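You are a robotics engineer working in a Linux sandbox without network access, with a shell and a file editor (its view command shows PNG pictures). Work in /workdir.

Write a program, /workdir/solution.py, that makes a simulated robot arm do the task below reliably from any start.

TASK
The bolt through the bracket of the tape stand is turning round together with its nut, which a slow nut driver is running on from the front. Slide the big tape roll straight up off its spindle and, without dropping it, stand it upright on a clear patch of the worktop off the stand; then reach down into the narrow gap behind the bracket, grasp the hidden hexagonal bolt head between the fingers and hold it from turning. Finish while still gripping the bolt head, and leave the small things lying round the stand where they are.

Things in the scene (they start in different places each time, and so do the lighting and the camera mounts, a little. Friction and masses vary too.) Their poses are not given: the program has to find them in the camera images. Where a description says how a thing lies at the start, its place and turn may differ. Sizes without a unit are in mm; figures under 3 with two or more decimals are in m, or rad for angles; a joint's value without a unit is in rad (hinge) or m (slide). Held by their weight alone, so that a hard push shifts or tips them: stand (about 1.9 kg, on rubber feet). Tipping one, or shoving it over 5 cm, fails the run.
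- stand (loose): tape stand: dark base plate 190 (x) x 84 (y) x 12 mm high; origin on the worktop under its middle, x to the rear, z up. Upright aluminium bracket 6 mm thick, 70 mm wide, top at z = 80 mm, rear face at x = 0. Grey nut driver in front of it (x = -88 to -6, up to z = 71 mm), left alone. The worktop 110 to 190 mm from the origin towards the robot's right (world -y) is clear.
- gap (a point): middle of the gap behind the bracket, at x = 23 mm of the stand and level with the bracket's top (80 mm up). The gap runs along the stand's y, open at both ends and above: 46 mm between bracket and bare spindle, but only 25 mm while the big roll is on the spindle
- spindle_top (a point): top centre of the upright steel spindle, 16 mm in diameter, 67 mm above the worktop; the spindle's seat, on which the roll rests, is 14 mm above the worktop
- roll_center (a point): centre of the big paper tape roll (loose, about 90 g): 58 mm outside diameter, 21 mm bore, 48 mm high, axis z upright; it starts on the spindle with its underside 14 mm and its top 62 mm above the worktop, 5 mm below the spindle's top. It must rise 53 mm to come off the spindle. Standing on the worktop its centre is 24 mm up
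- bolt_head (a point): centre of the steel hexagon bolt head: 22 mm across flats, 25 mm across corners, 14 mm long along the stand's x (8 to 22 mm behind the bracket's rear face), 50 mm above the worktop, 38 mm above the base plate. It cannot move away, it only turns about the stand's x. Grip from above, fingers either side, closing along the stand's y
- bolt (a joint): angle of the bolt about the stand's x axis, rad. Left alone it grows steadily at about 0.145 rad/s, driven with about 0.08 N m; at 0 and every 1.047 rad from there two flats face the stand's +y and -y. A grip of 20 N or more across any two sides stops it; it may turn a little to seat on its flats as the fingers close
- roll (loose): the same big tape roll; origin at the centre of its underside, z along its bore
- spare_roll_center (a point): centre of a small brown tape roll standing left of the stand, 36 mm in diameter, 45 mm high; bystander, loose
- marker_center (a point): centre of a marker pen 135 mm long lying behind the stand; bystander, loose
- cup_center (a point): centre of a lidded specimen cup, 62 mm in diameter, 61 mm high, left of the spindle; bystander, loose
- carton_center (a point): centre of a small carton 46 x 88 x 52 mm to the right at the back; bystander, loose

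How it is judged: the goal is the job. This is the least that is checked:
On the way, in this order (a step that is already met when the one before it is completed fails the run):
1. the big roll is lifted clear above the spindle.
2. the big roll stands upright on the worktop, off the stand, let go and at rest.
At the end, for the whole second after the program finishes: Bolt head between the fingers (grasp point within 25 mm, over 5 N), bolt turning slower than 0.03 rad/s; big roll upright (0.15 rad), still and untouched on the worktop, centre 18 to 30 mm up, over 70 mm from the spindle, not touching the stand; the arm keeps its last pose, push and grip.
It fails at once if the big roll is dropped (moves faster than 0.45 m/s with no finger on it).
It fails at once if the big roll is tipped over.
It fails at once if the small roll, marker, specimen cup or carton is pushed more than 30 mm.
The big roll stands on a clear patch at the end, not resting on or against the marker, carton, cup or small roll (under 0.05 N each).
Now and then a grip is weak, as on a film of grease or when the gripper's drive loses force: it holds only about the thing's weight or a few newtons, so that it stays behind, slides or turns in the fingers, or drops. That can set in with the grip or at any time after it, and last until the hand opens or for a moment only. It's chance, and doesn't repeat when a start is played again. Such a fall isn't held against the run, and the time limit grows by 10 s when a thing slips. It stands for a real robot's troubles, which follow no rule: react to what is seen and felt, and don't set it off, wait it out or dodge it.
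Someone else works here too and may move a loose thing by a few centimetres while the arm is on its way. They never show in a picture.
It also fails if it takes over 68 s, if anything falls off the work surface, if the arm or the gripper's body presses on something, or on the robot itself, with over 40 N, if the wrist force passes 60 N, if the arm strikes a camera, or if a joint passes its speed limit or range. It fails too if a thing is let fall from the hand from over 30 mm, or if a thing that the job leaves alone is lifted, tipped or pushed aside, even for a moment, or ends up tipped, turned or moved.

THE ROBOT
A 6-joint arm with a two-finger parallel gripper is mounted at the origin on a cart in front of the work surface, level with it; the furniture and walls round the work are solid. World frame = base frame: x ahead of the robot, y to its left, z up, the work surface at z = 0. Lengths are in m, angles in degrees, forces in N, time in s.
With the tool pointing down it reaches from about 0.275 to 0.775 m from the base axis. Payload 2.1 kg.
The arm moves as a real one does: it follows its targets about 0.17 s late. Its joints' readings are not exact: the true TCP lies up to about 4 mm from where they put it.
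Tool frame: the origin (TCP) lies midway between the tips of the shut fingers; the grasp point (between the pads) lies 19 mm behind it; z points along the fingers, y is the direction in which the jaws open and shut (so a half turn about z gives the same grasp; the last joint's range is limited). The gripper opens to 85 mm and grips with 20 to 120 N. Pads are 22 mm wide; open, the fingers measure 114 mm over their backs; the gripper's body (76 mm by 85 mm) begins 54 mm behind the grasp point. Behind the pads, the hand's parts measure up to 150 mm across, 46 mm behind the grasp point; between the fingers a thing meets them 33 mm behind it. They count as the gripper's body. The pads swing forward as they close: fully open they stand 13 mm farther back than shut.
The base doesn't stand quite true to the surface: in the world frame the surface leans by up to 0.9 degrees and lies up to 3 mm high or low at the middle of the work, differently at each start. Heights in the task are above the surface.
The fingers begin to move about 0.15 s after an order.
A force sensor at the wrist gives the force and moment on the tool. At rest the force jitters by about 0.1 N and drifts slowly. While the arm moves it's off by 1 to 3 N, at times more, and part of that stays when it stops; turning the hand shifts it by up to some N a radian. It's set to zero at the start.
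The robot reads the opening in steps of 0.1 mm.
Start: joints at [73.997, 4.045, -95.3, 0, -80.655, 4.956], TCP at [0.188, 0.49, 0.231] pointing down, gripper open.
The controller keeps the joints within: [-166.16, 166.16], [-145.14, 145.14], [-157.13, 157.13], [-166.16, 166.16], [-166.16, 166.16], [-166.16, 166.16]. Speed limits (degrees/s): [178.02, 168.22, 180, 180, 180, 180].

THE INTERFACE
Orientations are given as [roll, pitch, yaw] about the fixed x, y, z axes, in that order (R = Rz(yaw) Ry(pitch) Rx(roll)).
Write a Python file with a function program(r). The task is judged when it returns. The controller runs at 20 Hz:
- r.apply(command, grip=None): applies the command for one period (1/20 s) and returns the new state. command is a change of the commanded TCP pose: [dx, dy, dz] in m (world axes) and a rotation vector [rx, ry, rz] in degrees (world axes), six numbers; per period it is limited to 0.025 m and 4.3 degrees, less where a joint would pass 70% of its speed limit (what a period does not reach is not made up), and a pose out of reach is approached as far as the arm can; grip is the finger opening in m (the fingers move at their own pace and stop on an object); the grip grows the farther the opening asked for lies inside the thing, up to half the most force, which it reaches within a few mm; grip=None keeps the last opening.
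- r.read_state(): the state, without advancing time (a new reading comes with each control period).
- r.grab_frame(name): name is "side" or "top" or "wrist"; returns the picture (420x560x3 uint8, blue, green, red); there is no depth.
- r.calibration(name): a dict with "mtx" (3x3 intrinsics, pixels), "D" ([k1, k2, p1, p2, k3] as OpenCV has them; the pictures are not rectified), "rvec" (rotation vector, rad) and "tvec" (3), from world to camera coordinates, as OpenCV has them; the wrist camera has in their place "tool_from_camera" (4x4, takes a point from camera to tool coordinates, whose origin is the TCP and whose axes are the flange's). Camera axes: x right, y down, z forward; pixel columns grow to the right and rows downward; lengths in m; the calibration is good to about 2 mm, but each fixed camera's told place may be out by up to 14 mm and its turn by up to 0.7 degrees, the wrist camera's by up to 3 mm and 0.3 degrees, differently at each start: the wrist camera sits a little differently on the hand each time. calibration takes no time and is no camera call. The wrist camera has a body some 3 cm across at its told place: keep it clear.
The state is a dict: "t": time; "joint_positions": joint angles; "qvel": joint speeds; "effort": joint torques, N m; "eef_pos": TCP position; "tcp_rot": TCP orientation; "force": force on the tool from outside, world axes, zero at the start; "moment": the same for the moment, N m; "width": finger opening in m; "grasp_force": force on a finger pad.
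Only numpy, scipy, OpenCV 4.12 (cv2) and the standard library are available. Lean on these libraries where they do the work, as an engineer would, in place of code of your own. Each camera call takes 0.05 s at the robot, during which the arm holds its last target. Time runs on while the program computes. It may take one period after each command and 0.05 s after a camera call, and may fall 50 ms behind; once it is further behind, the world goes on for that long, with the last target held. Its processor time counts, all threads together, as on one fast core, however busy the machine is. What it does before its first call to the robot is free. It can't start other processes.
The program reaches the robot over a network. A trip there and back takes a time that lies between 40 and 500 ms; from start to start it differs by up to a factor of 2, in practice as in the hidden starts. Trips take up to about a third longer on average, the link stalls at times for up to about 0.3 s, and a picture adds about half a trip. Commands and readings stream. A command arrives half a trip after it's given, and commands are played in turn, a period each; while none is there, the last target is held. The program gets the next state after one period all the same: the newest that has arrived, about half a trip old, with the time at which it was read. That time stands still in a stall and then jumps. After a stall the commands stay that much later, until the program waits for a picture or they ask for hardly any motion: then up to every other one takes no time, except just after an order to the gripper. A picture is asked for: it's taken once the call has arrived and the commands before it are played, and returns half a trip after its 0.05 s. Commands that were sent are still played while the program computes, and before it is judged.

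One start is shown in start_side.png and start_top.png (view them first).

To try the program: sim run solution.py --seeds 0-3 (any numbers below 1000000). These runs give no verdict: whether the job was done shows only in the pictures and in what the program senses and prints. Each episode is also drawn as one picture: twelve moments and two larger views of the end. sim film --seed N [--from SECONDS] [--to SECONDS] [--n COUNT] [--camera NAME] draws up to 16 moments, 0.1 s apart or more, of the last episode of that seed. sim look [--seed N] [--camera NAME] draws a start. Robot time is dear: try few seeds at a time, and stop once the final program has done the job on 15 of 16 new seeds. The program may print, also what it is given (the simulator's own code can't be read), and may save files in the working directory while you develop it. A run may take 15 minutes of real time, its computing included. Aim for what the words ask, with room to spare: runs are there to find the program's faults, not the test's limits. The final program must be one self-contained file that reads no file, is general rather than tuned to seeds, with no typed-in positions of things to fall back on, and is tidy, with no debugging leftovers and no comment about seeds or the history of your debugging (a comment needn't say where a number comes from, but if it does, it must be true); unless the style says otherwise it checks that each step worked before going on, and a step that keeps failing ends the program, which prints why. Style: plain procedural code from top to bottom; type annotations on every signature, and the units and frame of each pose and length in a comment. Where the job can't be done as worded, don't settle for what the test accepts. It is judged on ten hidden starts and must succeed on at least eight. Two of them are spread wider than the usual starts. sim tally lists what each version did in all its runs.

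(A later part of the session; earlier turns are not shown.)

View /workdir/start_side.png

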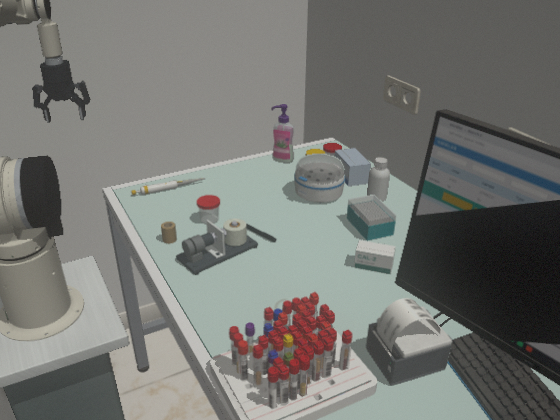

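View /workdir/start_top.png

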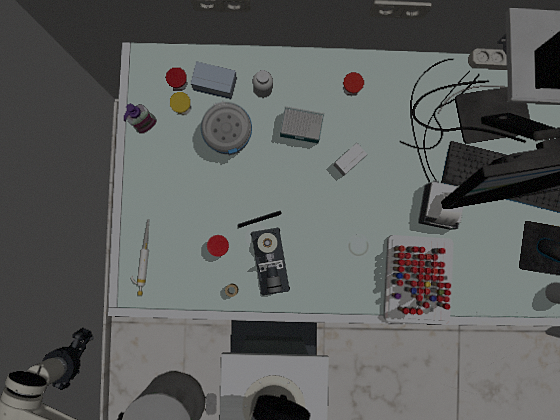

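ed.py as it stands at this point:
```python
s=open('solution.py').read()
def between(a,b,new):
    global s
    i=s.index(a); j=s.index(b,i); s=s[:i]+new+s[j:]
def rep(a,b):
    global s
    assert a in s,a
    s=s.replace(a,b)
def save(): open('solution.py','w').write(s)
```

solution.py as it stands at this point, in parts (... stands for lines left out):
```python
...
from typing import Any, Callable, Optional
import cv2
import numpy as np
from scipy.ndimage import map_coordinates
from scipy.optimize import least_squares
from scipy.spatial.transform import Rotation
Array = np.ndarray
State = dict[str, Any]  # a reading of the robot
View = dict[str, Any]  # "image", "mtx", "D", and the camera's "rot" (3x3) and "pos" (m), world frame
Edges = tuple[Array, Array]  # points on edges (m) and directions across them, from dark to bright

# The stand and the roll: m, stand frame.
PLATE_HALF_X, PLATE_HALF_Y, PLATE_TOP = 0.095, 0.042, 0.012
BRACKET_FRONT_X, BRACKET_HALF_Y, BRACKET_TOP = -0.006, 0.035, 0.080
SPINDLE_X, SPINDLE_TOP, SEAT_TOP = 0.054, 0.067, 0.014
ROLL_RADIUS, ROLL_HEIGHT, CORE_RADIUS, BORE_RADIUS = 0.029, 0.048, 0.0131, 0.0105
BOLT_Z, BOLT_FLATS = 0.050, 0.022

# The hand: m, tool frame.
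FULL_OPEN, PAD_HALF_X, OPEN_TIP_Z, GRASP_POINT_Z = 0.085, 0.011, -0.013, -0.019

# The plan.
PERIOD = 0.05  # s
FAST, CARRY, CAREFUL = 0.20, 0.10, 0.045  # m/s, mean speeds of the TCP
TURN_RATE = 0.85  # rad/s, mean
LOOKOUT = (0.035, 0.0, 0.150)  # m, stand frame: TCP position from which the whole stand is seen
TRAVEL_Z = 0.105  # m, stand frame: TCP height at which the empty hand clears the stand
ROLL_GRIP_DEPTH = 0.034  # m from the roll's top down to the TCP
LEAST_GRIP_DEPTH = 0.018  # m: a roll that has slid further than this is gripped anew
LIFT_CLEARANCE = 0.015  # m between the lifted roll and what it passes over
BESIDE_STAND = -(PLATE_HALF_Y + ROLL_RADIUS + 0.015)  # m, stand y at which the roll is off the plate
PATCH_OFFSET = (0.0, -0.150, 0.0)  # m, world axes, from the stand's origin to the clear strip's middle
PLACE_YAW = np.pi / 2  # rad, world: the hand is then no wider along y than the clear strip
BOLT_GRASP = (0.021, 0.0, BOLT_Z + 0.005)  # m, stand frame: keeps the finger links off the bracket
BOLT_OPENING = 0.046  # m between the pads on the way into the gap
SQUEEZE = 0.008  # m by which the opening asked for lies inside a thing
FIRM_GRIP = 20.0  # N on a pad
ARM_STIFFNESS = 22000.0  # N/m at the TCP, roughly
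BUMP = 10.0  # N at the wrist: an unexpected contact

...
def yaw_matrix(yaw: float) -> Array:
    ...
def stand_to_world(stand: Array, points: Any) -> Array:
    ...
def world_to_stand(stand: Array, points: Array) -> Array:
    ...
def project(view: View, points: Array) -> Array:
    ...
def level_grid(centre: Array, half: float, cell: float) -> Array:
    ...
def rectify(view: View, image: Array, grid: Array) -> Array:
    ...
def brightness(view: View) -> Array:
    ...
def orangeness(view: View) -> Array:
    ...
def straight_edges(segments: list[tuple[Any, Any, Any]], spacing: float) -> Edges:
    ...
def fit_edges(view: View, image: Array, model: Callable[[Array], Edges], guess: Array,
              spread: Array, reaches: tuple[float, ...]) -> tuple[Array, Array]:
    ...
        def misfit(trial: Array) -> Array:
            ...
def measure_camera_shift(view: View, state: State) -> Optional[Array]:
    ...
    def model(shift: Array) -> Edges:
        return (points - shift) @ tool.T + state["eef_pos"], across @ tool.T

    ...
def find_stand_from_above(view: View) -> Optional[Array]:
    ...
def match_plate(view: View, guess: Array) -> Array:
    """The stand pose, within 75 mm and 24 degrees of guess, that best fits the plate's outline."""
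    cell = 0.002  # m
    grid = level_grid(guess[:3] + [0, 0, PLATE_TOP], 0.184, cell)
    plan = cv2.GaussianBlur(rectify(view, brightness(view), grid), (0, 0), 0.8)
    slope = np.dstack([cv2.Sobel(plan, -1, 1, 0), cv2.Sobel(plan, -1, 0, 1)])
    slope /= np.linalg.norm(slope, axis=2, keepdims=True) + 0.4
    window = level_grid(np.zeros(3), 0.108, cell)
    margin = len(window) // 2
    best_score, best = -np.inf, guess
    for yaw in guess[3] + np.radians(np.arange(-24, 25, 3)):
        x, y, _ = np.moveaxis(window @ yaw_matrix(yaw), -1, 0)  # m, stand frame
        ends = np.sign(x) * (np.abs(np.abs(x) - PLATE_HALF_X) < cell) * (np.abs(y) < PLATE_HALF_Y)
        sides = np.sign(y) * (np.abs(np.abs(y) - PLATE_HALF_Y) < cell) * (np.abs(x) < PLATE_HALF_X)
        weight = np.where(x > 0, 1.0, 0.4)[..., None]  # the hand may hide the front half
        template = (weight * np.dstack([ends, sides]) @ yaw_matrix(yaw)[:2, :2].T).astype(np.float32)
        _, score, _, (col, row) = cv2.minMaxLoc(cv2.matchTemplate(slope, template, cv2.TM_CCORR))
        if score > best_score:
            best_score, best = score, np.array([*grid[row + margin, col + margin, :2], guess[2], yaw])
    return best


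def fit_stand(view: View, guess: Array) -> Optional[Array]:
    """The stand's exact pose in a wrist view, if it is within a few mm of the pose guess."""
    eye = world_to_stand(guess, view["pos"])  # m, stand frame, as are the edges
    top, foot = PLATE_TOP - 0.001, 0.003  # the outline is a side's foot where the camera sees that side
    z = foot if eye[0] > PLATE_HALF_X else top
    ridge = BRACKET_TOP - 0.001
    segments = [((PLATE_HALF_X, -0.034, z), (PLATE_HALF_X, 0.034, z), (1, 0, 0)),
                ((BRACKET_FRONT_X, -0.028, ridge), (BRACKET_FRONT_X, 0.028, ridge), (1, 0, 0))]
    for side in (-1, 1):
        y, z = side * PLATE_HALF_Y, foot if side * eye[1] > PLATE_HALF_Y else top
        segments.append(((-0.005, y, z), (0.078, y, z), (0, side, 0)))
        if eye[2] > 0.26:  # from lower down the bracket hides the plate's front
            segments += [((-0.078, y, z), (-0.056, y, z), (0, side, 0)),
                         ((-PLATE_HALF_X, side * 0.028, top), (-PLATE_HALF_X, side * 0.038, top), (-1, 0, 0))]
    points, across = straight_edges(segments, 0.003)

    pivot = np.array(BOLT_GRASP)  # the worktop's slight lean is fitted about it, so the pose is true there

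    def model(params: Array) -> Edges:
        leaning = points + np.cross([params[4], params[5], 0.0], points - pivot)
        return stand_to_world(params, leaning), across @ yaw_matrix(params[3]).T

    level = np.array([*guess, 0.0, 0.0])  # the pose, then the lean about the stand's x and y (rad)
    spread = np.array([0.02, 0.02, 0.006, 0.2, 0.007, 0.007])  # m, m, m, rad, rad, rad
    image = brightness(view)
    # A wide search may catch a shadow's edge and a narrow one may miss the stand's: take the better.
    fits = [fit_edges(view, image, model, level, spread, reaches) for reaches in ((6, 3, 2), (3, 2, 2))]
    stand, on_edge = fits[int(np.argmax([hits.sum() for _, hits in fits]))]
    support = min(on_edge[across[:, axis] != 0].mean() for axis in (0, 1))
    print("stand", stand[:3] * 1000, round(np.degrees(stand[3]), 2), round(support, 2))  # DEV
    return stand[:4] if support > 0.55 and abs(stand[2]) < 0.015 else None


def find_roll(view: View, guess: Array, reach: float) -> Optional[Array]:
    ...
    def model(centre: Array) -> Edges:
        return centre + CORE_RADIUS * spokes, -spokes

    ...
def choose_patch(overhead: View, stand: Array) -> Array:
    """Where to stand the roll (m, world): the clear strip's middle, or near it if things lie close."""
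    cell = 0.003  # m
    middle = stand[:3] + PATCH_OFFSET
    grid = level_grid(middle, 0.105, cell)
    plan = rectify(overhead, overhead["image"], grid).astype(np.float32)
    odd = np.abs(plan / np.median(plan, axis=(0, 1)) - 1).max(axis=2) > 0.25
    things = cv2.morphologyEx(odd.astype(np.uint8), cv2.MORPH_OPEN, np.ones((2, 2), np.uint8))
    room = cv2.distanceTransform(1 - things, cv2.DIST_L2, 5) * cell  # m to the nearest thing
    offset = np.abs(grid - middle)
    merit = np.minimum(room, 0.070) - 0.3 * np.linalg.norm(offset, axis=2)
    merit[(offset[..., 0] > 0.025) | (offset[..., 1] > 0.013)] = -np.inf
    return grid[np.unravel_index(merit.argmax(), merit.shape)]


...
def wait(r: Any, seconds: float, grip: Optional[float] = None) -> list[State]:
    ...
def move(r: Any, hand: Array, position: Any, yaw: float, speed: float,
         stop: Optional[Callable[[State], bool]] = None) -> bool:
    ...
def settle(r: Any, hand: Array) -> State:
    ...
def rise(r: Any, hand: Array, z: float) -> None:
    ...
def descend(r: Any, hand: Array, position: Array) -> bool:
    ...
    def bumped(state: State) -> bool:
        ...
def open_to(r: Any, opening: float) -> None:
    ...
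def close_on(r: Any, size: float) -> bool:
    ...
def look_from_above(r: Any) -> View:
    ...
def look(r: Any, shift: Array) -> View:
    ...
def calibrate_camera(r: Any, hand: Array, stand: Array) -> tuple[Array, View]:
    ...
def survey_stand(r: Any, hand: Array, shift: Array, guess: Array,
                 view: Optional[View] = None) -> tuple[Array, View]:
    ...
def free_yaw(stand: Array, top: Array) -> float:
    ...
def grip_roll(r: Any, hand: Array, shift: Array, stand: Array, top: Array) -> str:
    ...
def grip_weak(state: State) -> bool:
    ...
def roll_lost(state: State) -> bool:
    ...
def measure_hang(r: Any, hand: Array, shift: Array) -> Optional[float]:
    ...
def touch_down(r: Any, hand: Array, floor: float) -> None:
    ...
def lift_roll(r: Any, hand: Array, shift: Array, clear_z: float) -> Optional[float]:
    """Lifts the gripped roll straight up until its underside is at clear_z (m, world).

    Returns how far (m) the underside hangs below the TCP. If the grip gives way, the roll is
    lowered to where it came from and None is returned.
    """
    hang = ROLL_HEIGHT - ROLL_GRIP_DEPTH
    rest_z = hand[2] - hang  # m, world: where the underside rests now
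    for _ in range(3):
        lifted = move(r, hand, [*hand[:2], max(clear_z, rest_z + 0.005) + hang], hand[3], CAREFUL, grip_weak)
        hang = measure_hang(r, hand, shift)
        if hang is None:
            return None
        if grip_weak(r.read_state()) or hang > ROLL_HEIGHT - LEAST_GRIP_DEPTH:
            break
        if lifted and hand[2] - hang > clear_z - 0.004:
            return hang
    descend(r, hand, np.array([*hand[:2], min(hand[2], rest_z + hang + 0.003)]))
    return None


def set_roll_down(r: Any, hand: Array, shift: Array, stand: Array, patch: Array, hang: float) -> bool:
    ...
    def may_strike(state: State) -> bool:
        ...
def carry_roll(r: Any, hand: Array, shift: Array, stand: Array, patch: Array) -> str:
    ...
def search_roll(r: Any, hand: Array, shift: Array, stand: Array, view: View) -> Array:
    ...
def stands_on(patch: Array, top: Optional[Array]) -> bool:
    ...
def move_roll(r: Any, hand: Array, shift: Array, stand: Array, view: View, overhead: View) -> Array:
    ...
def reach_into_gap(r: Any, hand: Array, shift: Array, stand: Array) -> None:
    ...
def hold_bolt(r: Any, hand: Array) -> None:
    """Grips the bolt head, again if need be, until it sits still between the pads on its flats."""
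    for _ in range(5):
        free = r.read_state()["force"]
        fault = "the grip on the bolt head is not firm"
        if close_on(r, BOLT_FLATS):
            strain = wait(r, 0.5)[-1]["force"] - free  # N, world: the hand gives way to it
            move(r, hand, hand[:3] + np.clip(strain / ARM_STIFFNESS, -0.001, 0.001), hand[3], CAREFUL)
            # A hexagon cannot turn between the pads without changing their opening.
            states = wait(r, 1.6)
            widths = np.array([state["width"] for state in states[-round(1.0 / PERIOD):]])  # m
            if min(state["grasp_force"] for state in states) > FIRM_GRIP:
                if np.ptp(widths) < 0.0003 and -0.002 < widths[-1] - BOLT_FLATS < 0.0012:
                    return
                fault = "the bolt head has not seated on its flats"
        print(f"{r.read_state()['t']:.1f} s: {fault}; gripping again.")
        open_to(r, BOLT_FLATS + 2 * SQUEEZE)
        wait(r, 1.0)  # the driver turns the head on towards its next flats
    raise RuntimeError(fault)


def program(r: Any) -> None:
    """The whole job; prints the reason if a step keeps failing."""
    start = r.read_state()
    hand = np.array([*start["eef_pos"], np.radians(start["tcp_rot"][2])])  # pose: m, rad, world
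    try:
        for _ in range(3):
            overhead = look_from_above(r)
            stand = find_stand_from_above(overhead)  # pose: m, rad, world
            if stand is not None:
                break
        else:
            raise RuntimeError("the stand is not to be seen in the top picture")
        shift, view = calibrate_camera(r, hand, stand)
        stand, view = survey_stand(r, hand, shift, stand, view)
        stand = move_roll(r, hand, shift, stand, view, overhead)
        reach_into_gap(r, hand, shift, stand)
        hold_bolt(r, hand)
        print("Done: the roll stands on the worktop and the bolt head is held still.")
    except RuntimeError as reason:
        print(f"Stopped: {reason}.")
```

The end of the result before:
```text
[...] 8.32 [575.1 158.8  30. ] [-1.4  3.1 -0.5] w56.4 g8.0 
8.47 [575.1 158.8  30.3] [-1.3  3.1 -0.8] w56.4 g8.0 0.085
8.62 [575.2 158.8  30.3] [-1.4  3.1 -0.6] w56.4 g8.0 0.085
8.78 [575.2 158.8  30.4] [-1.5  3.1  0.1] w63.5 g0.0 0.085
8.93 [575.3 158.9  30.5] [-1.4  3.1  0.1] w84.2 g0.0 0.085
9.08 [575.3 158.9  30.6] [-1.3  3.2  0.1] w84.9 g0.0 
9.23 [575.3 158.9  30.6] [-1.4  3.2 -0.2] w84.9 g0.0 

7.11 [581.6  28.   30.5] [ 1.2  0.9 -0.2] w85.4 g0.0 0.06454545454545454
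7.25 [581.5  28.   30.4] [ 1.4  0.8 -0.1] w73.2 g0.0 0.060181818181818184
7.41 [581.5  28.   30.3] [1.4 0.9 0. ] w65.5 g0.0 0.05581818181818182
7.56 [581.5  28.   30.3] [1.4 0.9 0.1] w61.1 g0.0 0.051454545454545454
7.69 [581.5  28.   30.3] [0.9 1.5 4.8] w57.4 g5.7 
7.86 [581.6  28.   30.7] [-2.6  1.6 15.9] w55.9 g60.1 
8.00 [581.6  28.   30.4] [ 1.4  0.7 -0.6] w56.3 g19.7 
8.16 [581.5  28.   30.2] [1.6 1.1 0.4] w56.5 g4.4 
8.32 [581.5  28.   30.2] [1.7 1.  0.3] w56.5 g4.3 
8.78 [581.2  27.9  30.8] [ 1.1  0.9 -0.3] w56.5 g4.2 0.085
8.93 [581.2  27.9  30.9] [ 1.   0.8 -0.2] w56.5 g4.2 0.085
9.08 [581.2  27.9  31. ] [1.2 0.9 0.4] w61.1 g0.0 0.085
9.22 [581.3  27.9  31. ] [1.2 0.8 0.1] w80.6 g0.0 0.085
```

```bash
cd /workdir; python3 - <<'E'
from ed import *
rep("0.048, 0.0131,","0.048, 0.01295,")
rep("BOLT_GRASP = (0.021,","BOLT_GRASP = (0.0215,")
rep('''        print("Done: the roll stands on the worktop and the bolt head is held still.")
''','''        end = r.read_state()
        print(f"Done: the roll stands on the worktop and the bolt head is held still "
              f"({end['width'] * 1000:.1f} mm between the pads, {end['grasp_force']:.0f} N).")
''')
rep("""{fault}; gripping again.")
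        open_to(r, BOLT_FLATS + 2 * SQUEEZE)
""","""{fault}; gripping again.")
        open_to(r, BOLT_OPENING)
""")
rep("    weight = np.where","    weight = np.where")
rep('''        return (points - shift) @ tool.T''','''        """The pads' edges (m, world) as a camera displaced by shift (m, tool frame) has them."""
        return (points - shift) @ tool.T''')
rep('''        leaning = points + np.cross''','''        """The stand's edges (m, world) for a pose followed by two lean angles (rad)."""
        leaning = points + np.cross''')
rep('''        return centre + CORE_RADIUS''','''        """The core's outer rim round centre (m, world)."""
        return centre + CORE_RADIUS''')
rep("pivot = np.array(BOLT_GRASP)  # the worktop's slight lean is fitted about it, so the pose is true there","# The worktop's slight lean is fitted about the bolt head, so that the pose is true there.\n    pivot = np.array(BOLT_GRASP)  # m, stand frame")
rep("    middle = stand[:3] + PATCH_OFFSET\n","    middle = stand[:3] + PATCH_OFFSET  # m, world\n")
rep("    hang = ROLL_HEIGHT - ROLL_GRIP_DEPTH\n","    hang = ROLL_HEIGHT - ROLL_GRIP_DEPTH  # m\n")
save()
E
cp solution.py solution_dev_prints.txt; sed -i '/# DEV$/d' solution.py; grep -n "print\|DEV" solution.py; awk 'length>112' solution.py; sed -n '/^# -* steps of the job/,$p' solution.py | tail -95; sim run solution.py --seeds 100-107
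```

```text
577:        print(f"{r.read_state()['t']:.1f} s: {fault}; looking again.")
599:        print(f"{r.read_state()['t']:.1f} s: {fault}; looking again.")
618:        print(f"{r.read_state()['t']:.1f} s: {fault}; gripping again.")
625:    """The whole job; prints the reason if a step keeps failing."""
642:        print(f"Done: the roll stands on the worktop and the bolt head is held still "
645:        print(f"Stopped: {reason}.")
        for rest in (0.0, SEAT_TOP, SPINDLE_TOP):  # m: heights at which the roll may have come to rest
            top = find_roll(view, stand_to_world(stand, [x + 0.05, y, rest + ROLL_HEIGHT]), 0.13)
            if top is not None and abs(top[2] - stand[2] - rest - ROLL_HEIGHT) < 0.012:
                return top
    raise RuntimeError("no upright roll is to be seen on or near the stand")


def stands_on(patch: Array, top: Optional[Array]) -> bool:
    """Whether a roll with its top at top stands on the worktop at patch (both m, world)."""
    return top is not None and bool(np.all(np.abs(top - patch - [0, 0, ROLL_HEIGHT]) < [0.02, 0.015, 0.01]))


def move_roll(r: Any, hand: Array, shift: Array, stand: Array, view: View, overhead: View) -> Array:
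    """Moves the roll from the spindle to the worktop, starting at the lookout; returns the stand's pose."""
    for _ in range(4):
        patch = choose_patch(overhead, stand)  # m, world
        top = search_roll(r, hand, shift, stand, view)  # m, world
        if stands_on(patch, top):
            return stand
        fault = grip_roll(r, hand, shift, stand, top) or carry_roll(r, hand, shift, stand, patch)
        open_to(r, FULL_OPEN)
        rise(r, hand, stand[2] + TRAVEL_Z)
        if not fault:
            if stands_on(patch, find_roll(look(r, shift), patch + [0, 0, ROLL_HEIGHT], 0.02)):
                return stand
            fault = "the roll is not standing where it was put"
        print(f"{r.read_state()['t']:.1f} s: {fault}; looking again.")
        stand, view = survey_stand(r, hand, shift, stand)
    raise RuntimeError(fault)


def reach_into_gap(r: Any, hand: Array, shift: Array, stand: Array) -> None:
    """Finds the stand afresh and puts the open fingers either side of the bolt head."""
    tcp = np.add(BOLT_GRASP, (0, 0, GRASP_POINT_Z))  # m, stand frame
    for _ in range(3):
        stand, _ = survey_stand(r, hand, shift, stand)
        above = stand_to_world(stand, [tcp[0], 0, BRACKET_TOP + 0.010])  # m, world
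        move(r, hand, above, stand[3], CARRY)
        close_up = fit_stand(look(r, shift), stand)
        if close_up is None or np.linalg.norm(close_up[:2] - stand[:2]) > 0.004:
            fault = "the stand is no longer where it was seen"
        else:
            wait(r, 0.4, BOLT_OPENING)
            if descend(r, hand, stand_to_world(close_up, tcp)):
                return
            fault = "the hand bumped into something in the gap"
            rise(r, hand, stand[2] + TRAVEL_Z)
            open_to(r, FULL_OPEN)
        print(f"{r.read_state()['t']:.1f} s: {fault}; looking again.")
    raise RuntimeError(fault)


def hold_bolt(r: Any, hand: Array) -> None:
    """Grips the bolt head, again if need be, until it sits still between the pads on its flats."""
    for _ in range(5):
        free = r.read_state()["force"]
        fault = "the grip on the bolt head is not firm"
        if close_on(r, BOLT_FLATS):
            strain = wait(r, 0.5)[-1]["force"] - free  # N, world: the hand gives way to it
            move(r, hand, hand[:3] + np.clip(strain / ARM_STIFFNESS, -0.001, 0.001), hand[3], CAREFUL)
            # A hexagon cannot turn between the pads without changing their opening.
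            states = wait(r, 1.6)
            widths = np.array([state["width"] for state in states[-round(1.0 / PERIOD):]])  # m
            if min(state["grasp_force"] for state in states) > FIRM_GRIP:
                if np.ptp(widths) < 0.0003 and -0.002 < widths[-1] - BOLT_FLATS < 0.0012:
                    return
                fault = "the bolt head has not seated on its flats"
        print(f"{r.read_state()['t']:.1f} s: {fault}; gripping again.")
        open_to(r, BOLT_OPENING)
        wait(r, 1.0)  # the driver turns the head on towards its next flats
    raise RuntimeError(fault)


def program(r: Any) -> None:
    """The whole job; prints the reason if a step keeps failing."""
    start = r.read_state()
    hand = np.array([*start["eef_pos"], np.radians(start["tcp_rot"][2])])  # pose: m, rad, world
    try:
        for _ in range(3):
            overhead = look_from_above(r)
            stand = find_stand_from_above(overhead)  # pose: m, rad, world
            if stand is not None:
                break
        else:
            raise RuntimeError("the stand is not to be seen in the top picture")
        shift, view = calibrate_camera(r, hand, stand)
        stand, view = survey_stand(r, hand, shift, stand, view)
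        stand = move_roll(r, hand, shift, stand, view, overhead)
        reach_into_gap(r, hand, shift, stand)
        hold_bolt(r, hand)
        end = r.read_state()
        print(f"Done: the roll stands on the worktop and the bolt head is held still "
              f"({end['width'] * 1000:.1f} mm between the pads, {end['grasp_force']:.0f} N).")
    except RuntimeError as reason:
        print(f"Stopped: {reason}.")
seed 100: ran (30.32 s, 0.17 s of it while the program computed)
  peaks (forces smoothed over 0.04 s; joint_speed as a share of its limit): {'wrist_N': 18.33, 'joint_speed': 0.43}
  printed:
    Done: the roll stands on the worktop and the bolt head is held still (21.9 mm between the pads, 58 N).
seed 101: ran (37.76 s, 0.27 s of it while the program computed)
  peaks (forces smoothed over 0.04 s; joint_speed as a share of its limit): {'wrist_N': 17.06, 'joint_speed': 0.45}
  printed:
    10.4 s: the grip on the roll gave way during the lift; looking again.
    Done: the roll stands on the worktop and the bolt head is held still (22.1 mm between the pads, 58 N).
seed 102: ran (28.43 s, 0.17 s of it while the program computed)
  peaks (forces smoothed over 0.04 s; joint_speed as a share of its limit): {'wrist_N': 18.93, 'joint_speed': 0.45}
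  printed:
    Done: the roll stands on the worktop and the bolt head is held still (21.6 mm between the pads, 58 N).
seed 103: ran (28.98 s, 0.23 s of it while the program computed)
  peaks (forces smoothed over 0.04 s; joint_speed as a share of its limit): {'wrist_N': 18.43, 'joint_speed': 0.48}
  printed:
    Done: the roll stands on the worktop and the bolt head is held still (21.1 mm between the pads, 58 N).
seed 104: ran (29.57 s, 0.17 s of it while the program computed)
  peaks (forces smoothed over 0.04 s; joint_speed as a share of its limit): {'wrist_N': 19.35, 'joint_speed': 0.44}
  printed:
    Done: the roll stands on the worktop and the bolt head is held still (21.9 mm between the pads, 58 N).
seed 105: ran (27.94 s, 0.15 s of it while the program computed)
  peaks (forces smoothed over 0.04 s; joint_speed as a share of its limit): {'wrist_N': 15.31, 'joint_speed': 0.44}
  printed:
    Done: the roll stands on the worktop and the bolt head is held still (21.1 mm between the pads, 58 N).
seed 106: ran (37.14 s, 0.26 s of it while the program computed)
  peaks (forces smoothed over 0.04 s; joint_speed as a share of its limit): {'wrist_N': 19.23, 'joint_speed': 0.45}
  printed:
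    10.1 s: the grip on the roll gave way during the lift; looking again.
    Done: the roll stands on the worktop and the bolt head is held still (21.0 mm between the pads, 58 N).
seed 107: ran (27.76 s, 0.17 s of it while the program computed)
  peaks (forces smoothed over 0.04 s; joint_speed as a share of its limit): {'wrist_N': 19.17, 'joint_speed': 0.47}
  printed:
    Done: the roll stands on the worktop and the bolt head is held still (21.0 mm between the pads, 58 N).
seed 100 drawn, picture: /workdir/pics/film_25_100.png
seed 101 drawn, picture: /workdir/pics/film_25_101.png
seed 102 drawn, picture: /workdir/pics/film_25_102.png
seed 103 drawn, picture: /workdir/pics/film_25_103.png
seed 104 drawn, picture: /workdir/pics/film_25_104.png
seed 105 drawn, picture: /workdir/pics/film_25_105.png
seed 106 drawn, picture: /workdir/pics/film_25_106.png
seed 107 drawn, picture: /workdir/pics/film_25_107.png
8 run
```

```bash
cd /workdir; sim run solution.py --seeds 108-115 | grep -v "drawn\|printed"; python3 -c "
import cv2,glob,numpy as np
for n,a in (('m.png',100),('m2.png',108)):
    im=[]
    for s in range(a,a+8):
        f=cv2.imread(sorted(glob.glob(f'pics/film_*_{s}.png'))[-1])
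        im.append(cv2.putText(np.hstack([f[745:1125,90:530],f[745:1125,700:1080]]),str(s),(5,25),0,.8,(0,0,255),2))
    cv2.imwrite(n,np.vstack([np.hstack(im[i:i+2]) for i in range(0,8,2)]))"; sim tally
```

View /workdir/m.png

View /workdir/m2.png

```text
seed 108: ran (30.43 s, 0.18 s of it while the program computed)
  peaks (forces smoothed over 0.04 s; joint_speed as a share of its limit): {'wrist_N': 17.94, 'joint_speed': 0.45}
    Done: the roll stands on the worktop and the bolt head is held still (21.1 mm between the pads, 58 N).
seed 109: ran (29.17 s, 0.23 s of it while the program computed)
  peaks (forces smoothed over 0.04 s; joint_speed as a share of its limit): {'wrist_N': 16.88, 'joint_speed': 0.43}
    Done: the roll stands on the worktop and the bolt head is held still (22.2 mm between the pads, 58 N).
seed 110: ran (28.82 s, 0.18 s of it while the program computed)
  peaks (forces smoothed over 0.04 s; joint_speed as a share of its limit): {'wrist_N': 19.32, 'joint_speed': 0.45}
    Done: the roll stands on the worktop and the bolt head is held still (20.6 mm between the pads, 59 N).
seed 111: ran (28.79 s, 0.23 s of it while the program computed)
  peaks (forces smoothed over 0.04 s; joint_speed as a share of its limit): {'wrist_N': 18.77, 'joint_speed': 0.49}
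    Done: the roll stands on the worktop and the bolt head is held still (22.2 mm between the pads, 58 N).
seed 112: ran (29.22 s, 0.16 s of it while the program computed)
  peaks (forces smoothed over 0.04 s; joint_speed as a share of its limit): {'wrist_N': 18.59, 'joint_speed': 0.43}
    Done: the roll stands on the worktop and the bolt head is held still (21.0 mm between the pads, 58 N).
seed 113: ran (30.06 s, 0.17 s of it while the program computed)
  peaks (forces smoothed over 0.04 s; joint_speed as a share of its limit): {'wrist_N': 19.57, 'joint_speed': 0.47}
    Done: the roll stands on the worktop and the bolt head is held still (20.6 mm between the pads, 59 N).
seed 114: ran (27.82 s, 0.17 s of it while the program computed)
  peaks (forces smoothed over 0.04 s; joint_speed as a share of its limit): {'wrist_N': 20.79, 'joint_speed': 0.47}
    Done: the roll stands on the worktop and the bolt head is held still (21.9 mm between the pads, 58 N).
seed 115: ran (28.05 s, 0.17 s of it while the program computed)
  peaks (forces smoothed over 0.04 s; joint_speed as a share of its limit): {'wrist_N': 17.9, 'joint_speed': 0.46}
    Done: the roll stands on the worktop and the bolt head is held still (21.8 mm between the pads, 58 N).
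8 run
version 1, e0.py: 1 runs, on seeds 0; peak wrist force 0 N, highest fall 0 mm, largest shift of a thing to be left alone 0 mm
version 2, e1.py: 3 runs, on seeds 0-1,5; peak wrist force 1 N, highest fall 0 mm, largest shift of a thing to be left alone 0 mm
version 3, dev.py: 1 runs, on seeds 0; peak wrist force 17 N, highest fall 0 mm, largest shift of a thing to be left alone 0 mm
version 4, dev.py: 4 runs, on seeds 1-4; peak wrist force 18 N, highest fall 0 mm, largest shift of a thing to be left alone 0 mm
version 5, dev.py: 6 runs, on seeds 5-10; peak wrist force 20 N, highest fall 0 mm, largest shift of a thing to be left alone 0 mm
version 6, inj1.py: 1 runs, on seeds 9; peak wrist force 18 N, highest fall 61 mm, largest shift of a thing to be left alone 0 mm
version 7, inj2.py: 1 runs, on seeds 7; peak wrist force 18 N, highest fall 52 mm, largest shift of a thing to be left alone 0 mm
version 8, solution.py as it stands: 16 runs, on seeds 100-115; peak wrist force 21 N, highest fall 11 mm, largest shift of a thing to be left alone 0 mm
```

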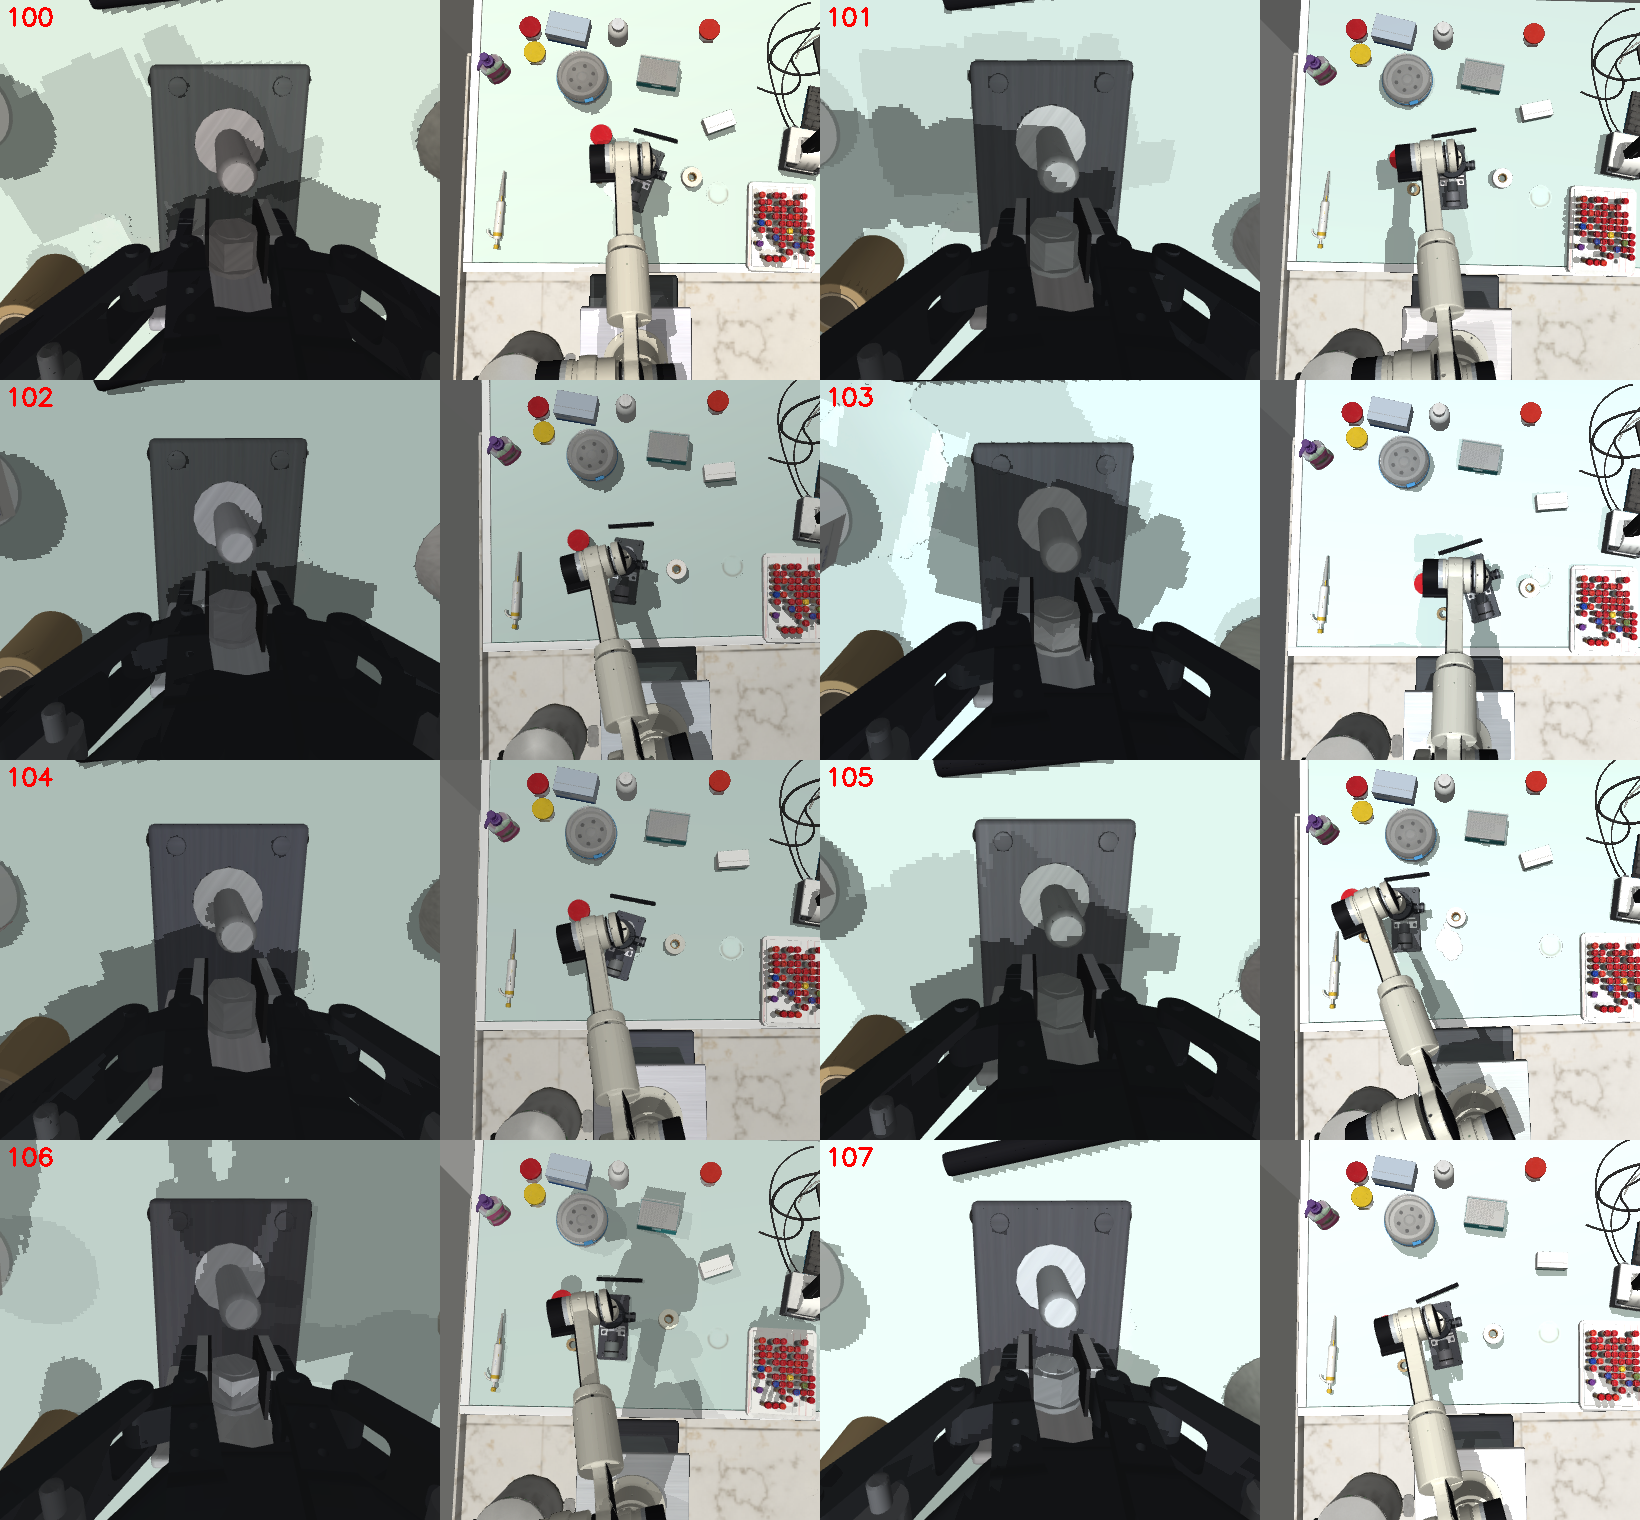

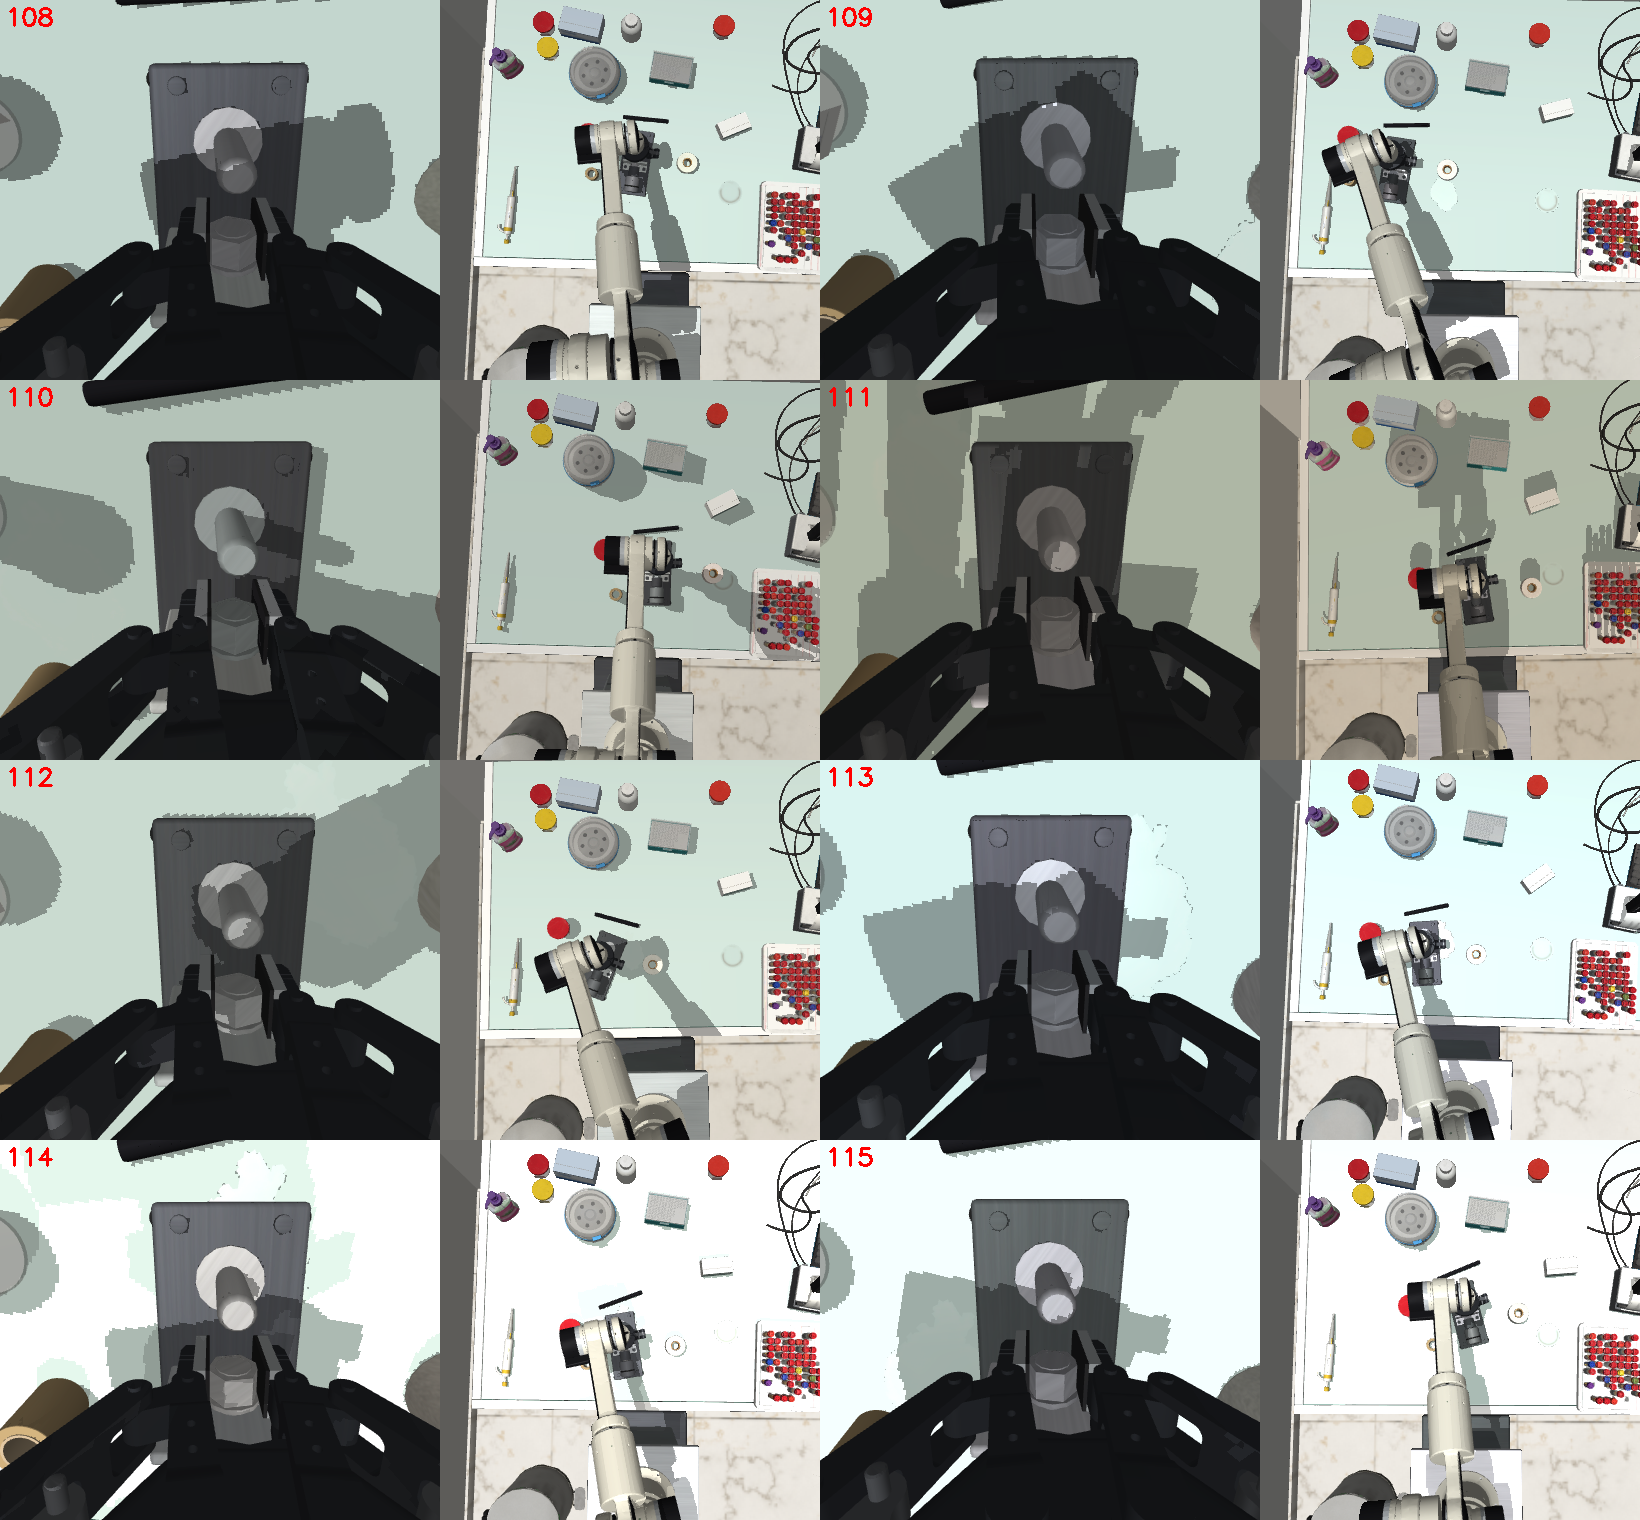

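```bash
cd /workdir; a=$(sim film --seed 101 --from 7.6 --to 10.6 --n 16 --camera wrist | grep -o '/workdir.*png'); b=$(sim film --seed 106 --from 7.3 --to 10.3 --n 16 --camera wrist| grep -o '/workdir.*png'); cp $a m.png; cp $b m2.png
```

View /workdir/m.png

View /workdir/m2.png

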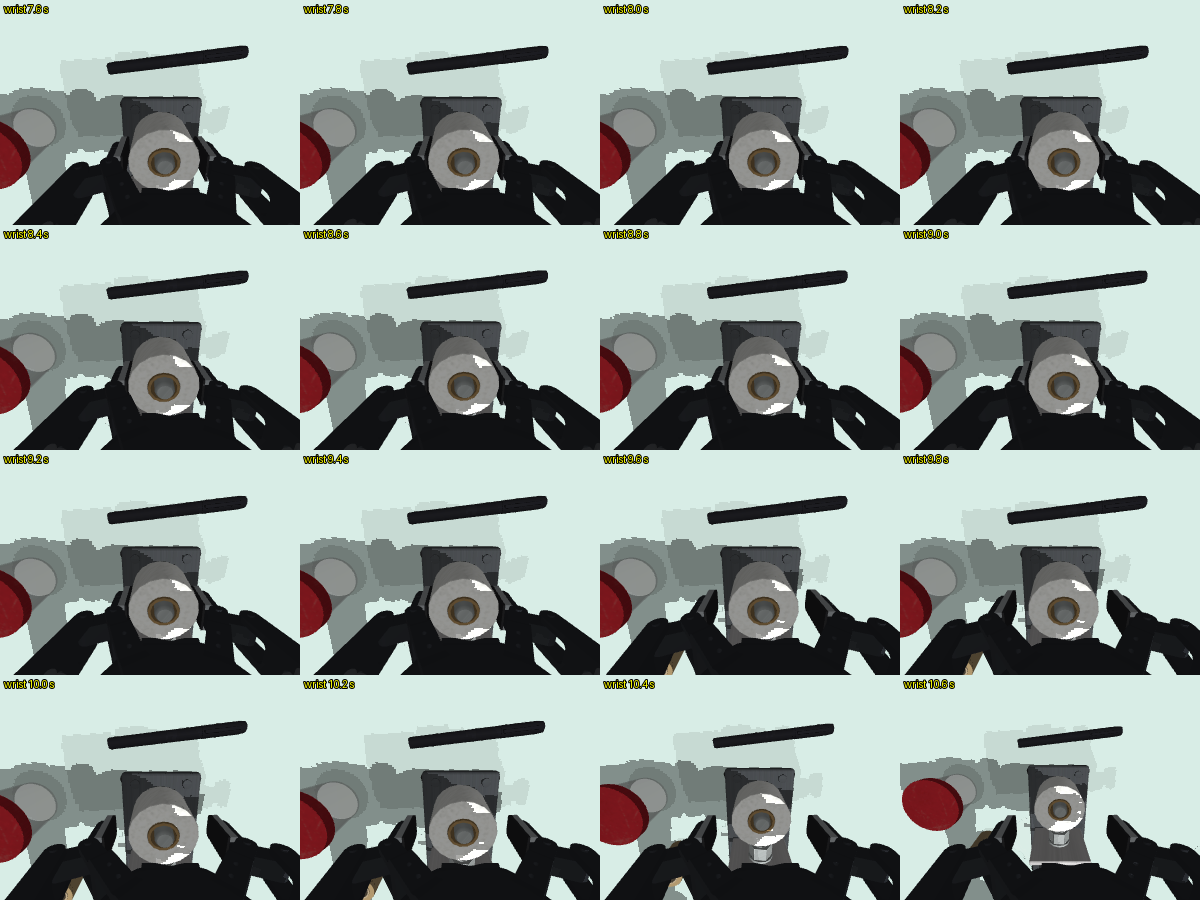

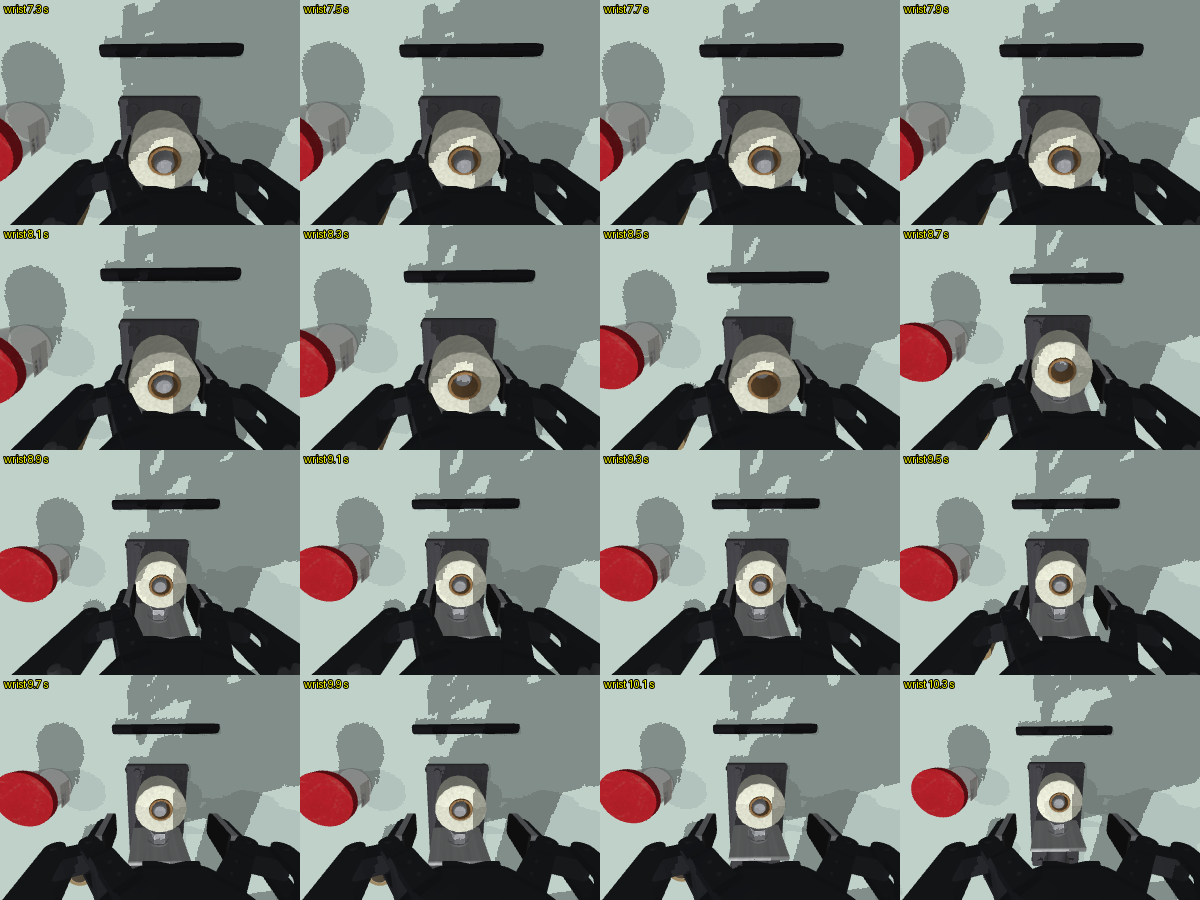

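```bash
cd /workdir; rm -rf d __pycache__ e0.py e1.py off*.py ed.py mk.py show.py dev.py inj1.py inj2.py m.png m2.png solution_dev_prints.txt; ls; grep -nEi "seed|# DEV|pickle|[^_]open\(" solution.py; python3 -c "
import ast
t=ast.parse(open('solution.py').read())
print('unannotated:',[f.name for f in ast.walk(t) if isinstance(f,ast.FunctionDef) and (f.returns is None or any(a.annotation is None for a in f.args.args))])"; sim tally | tail -1
```

```text
pics
solution.py
start_side.png
start_top.png
unannotated: []
version 8, solution.py as it stands: 16 runs, on seeds 100-115; peak wrist force 21 N, highest fall 11 mm, largest shift of a thing to be left alone 0 mm
```

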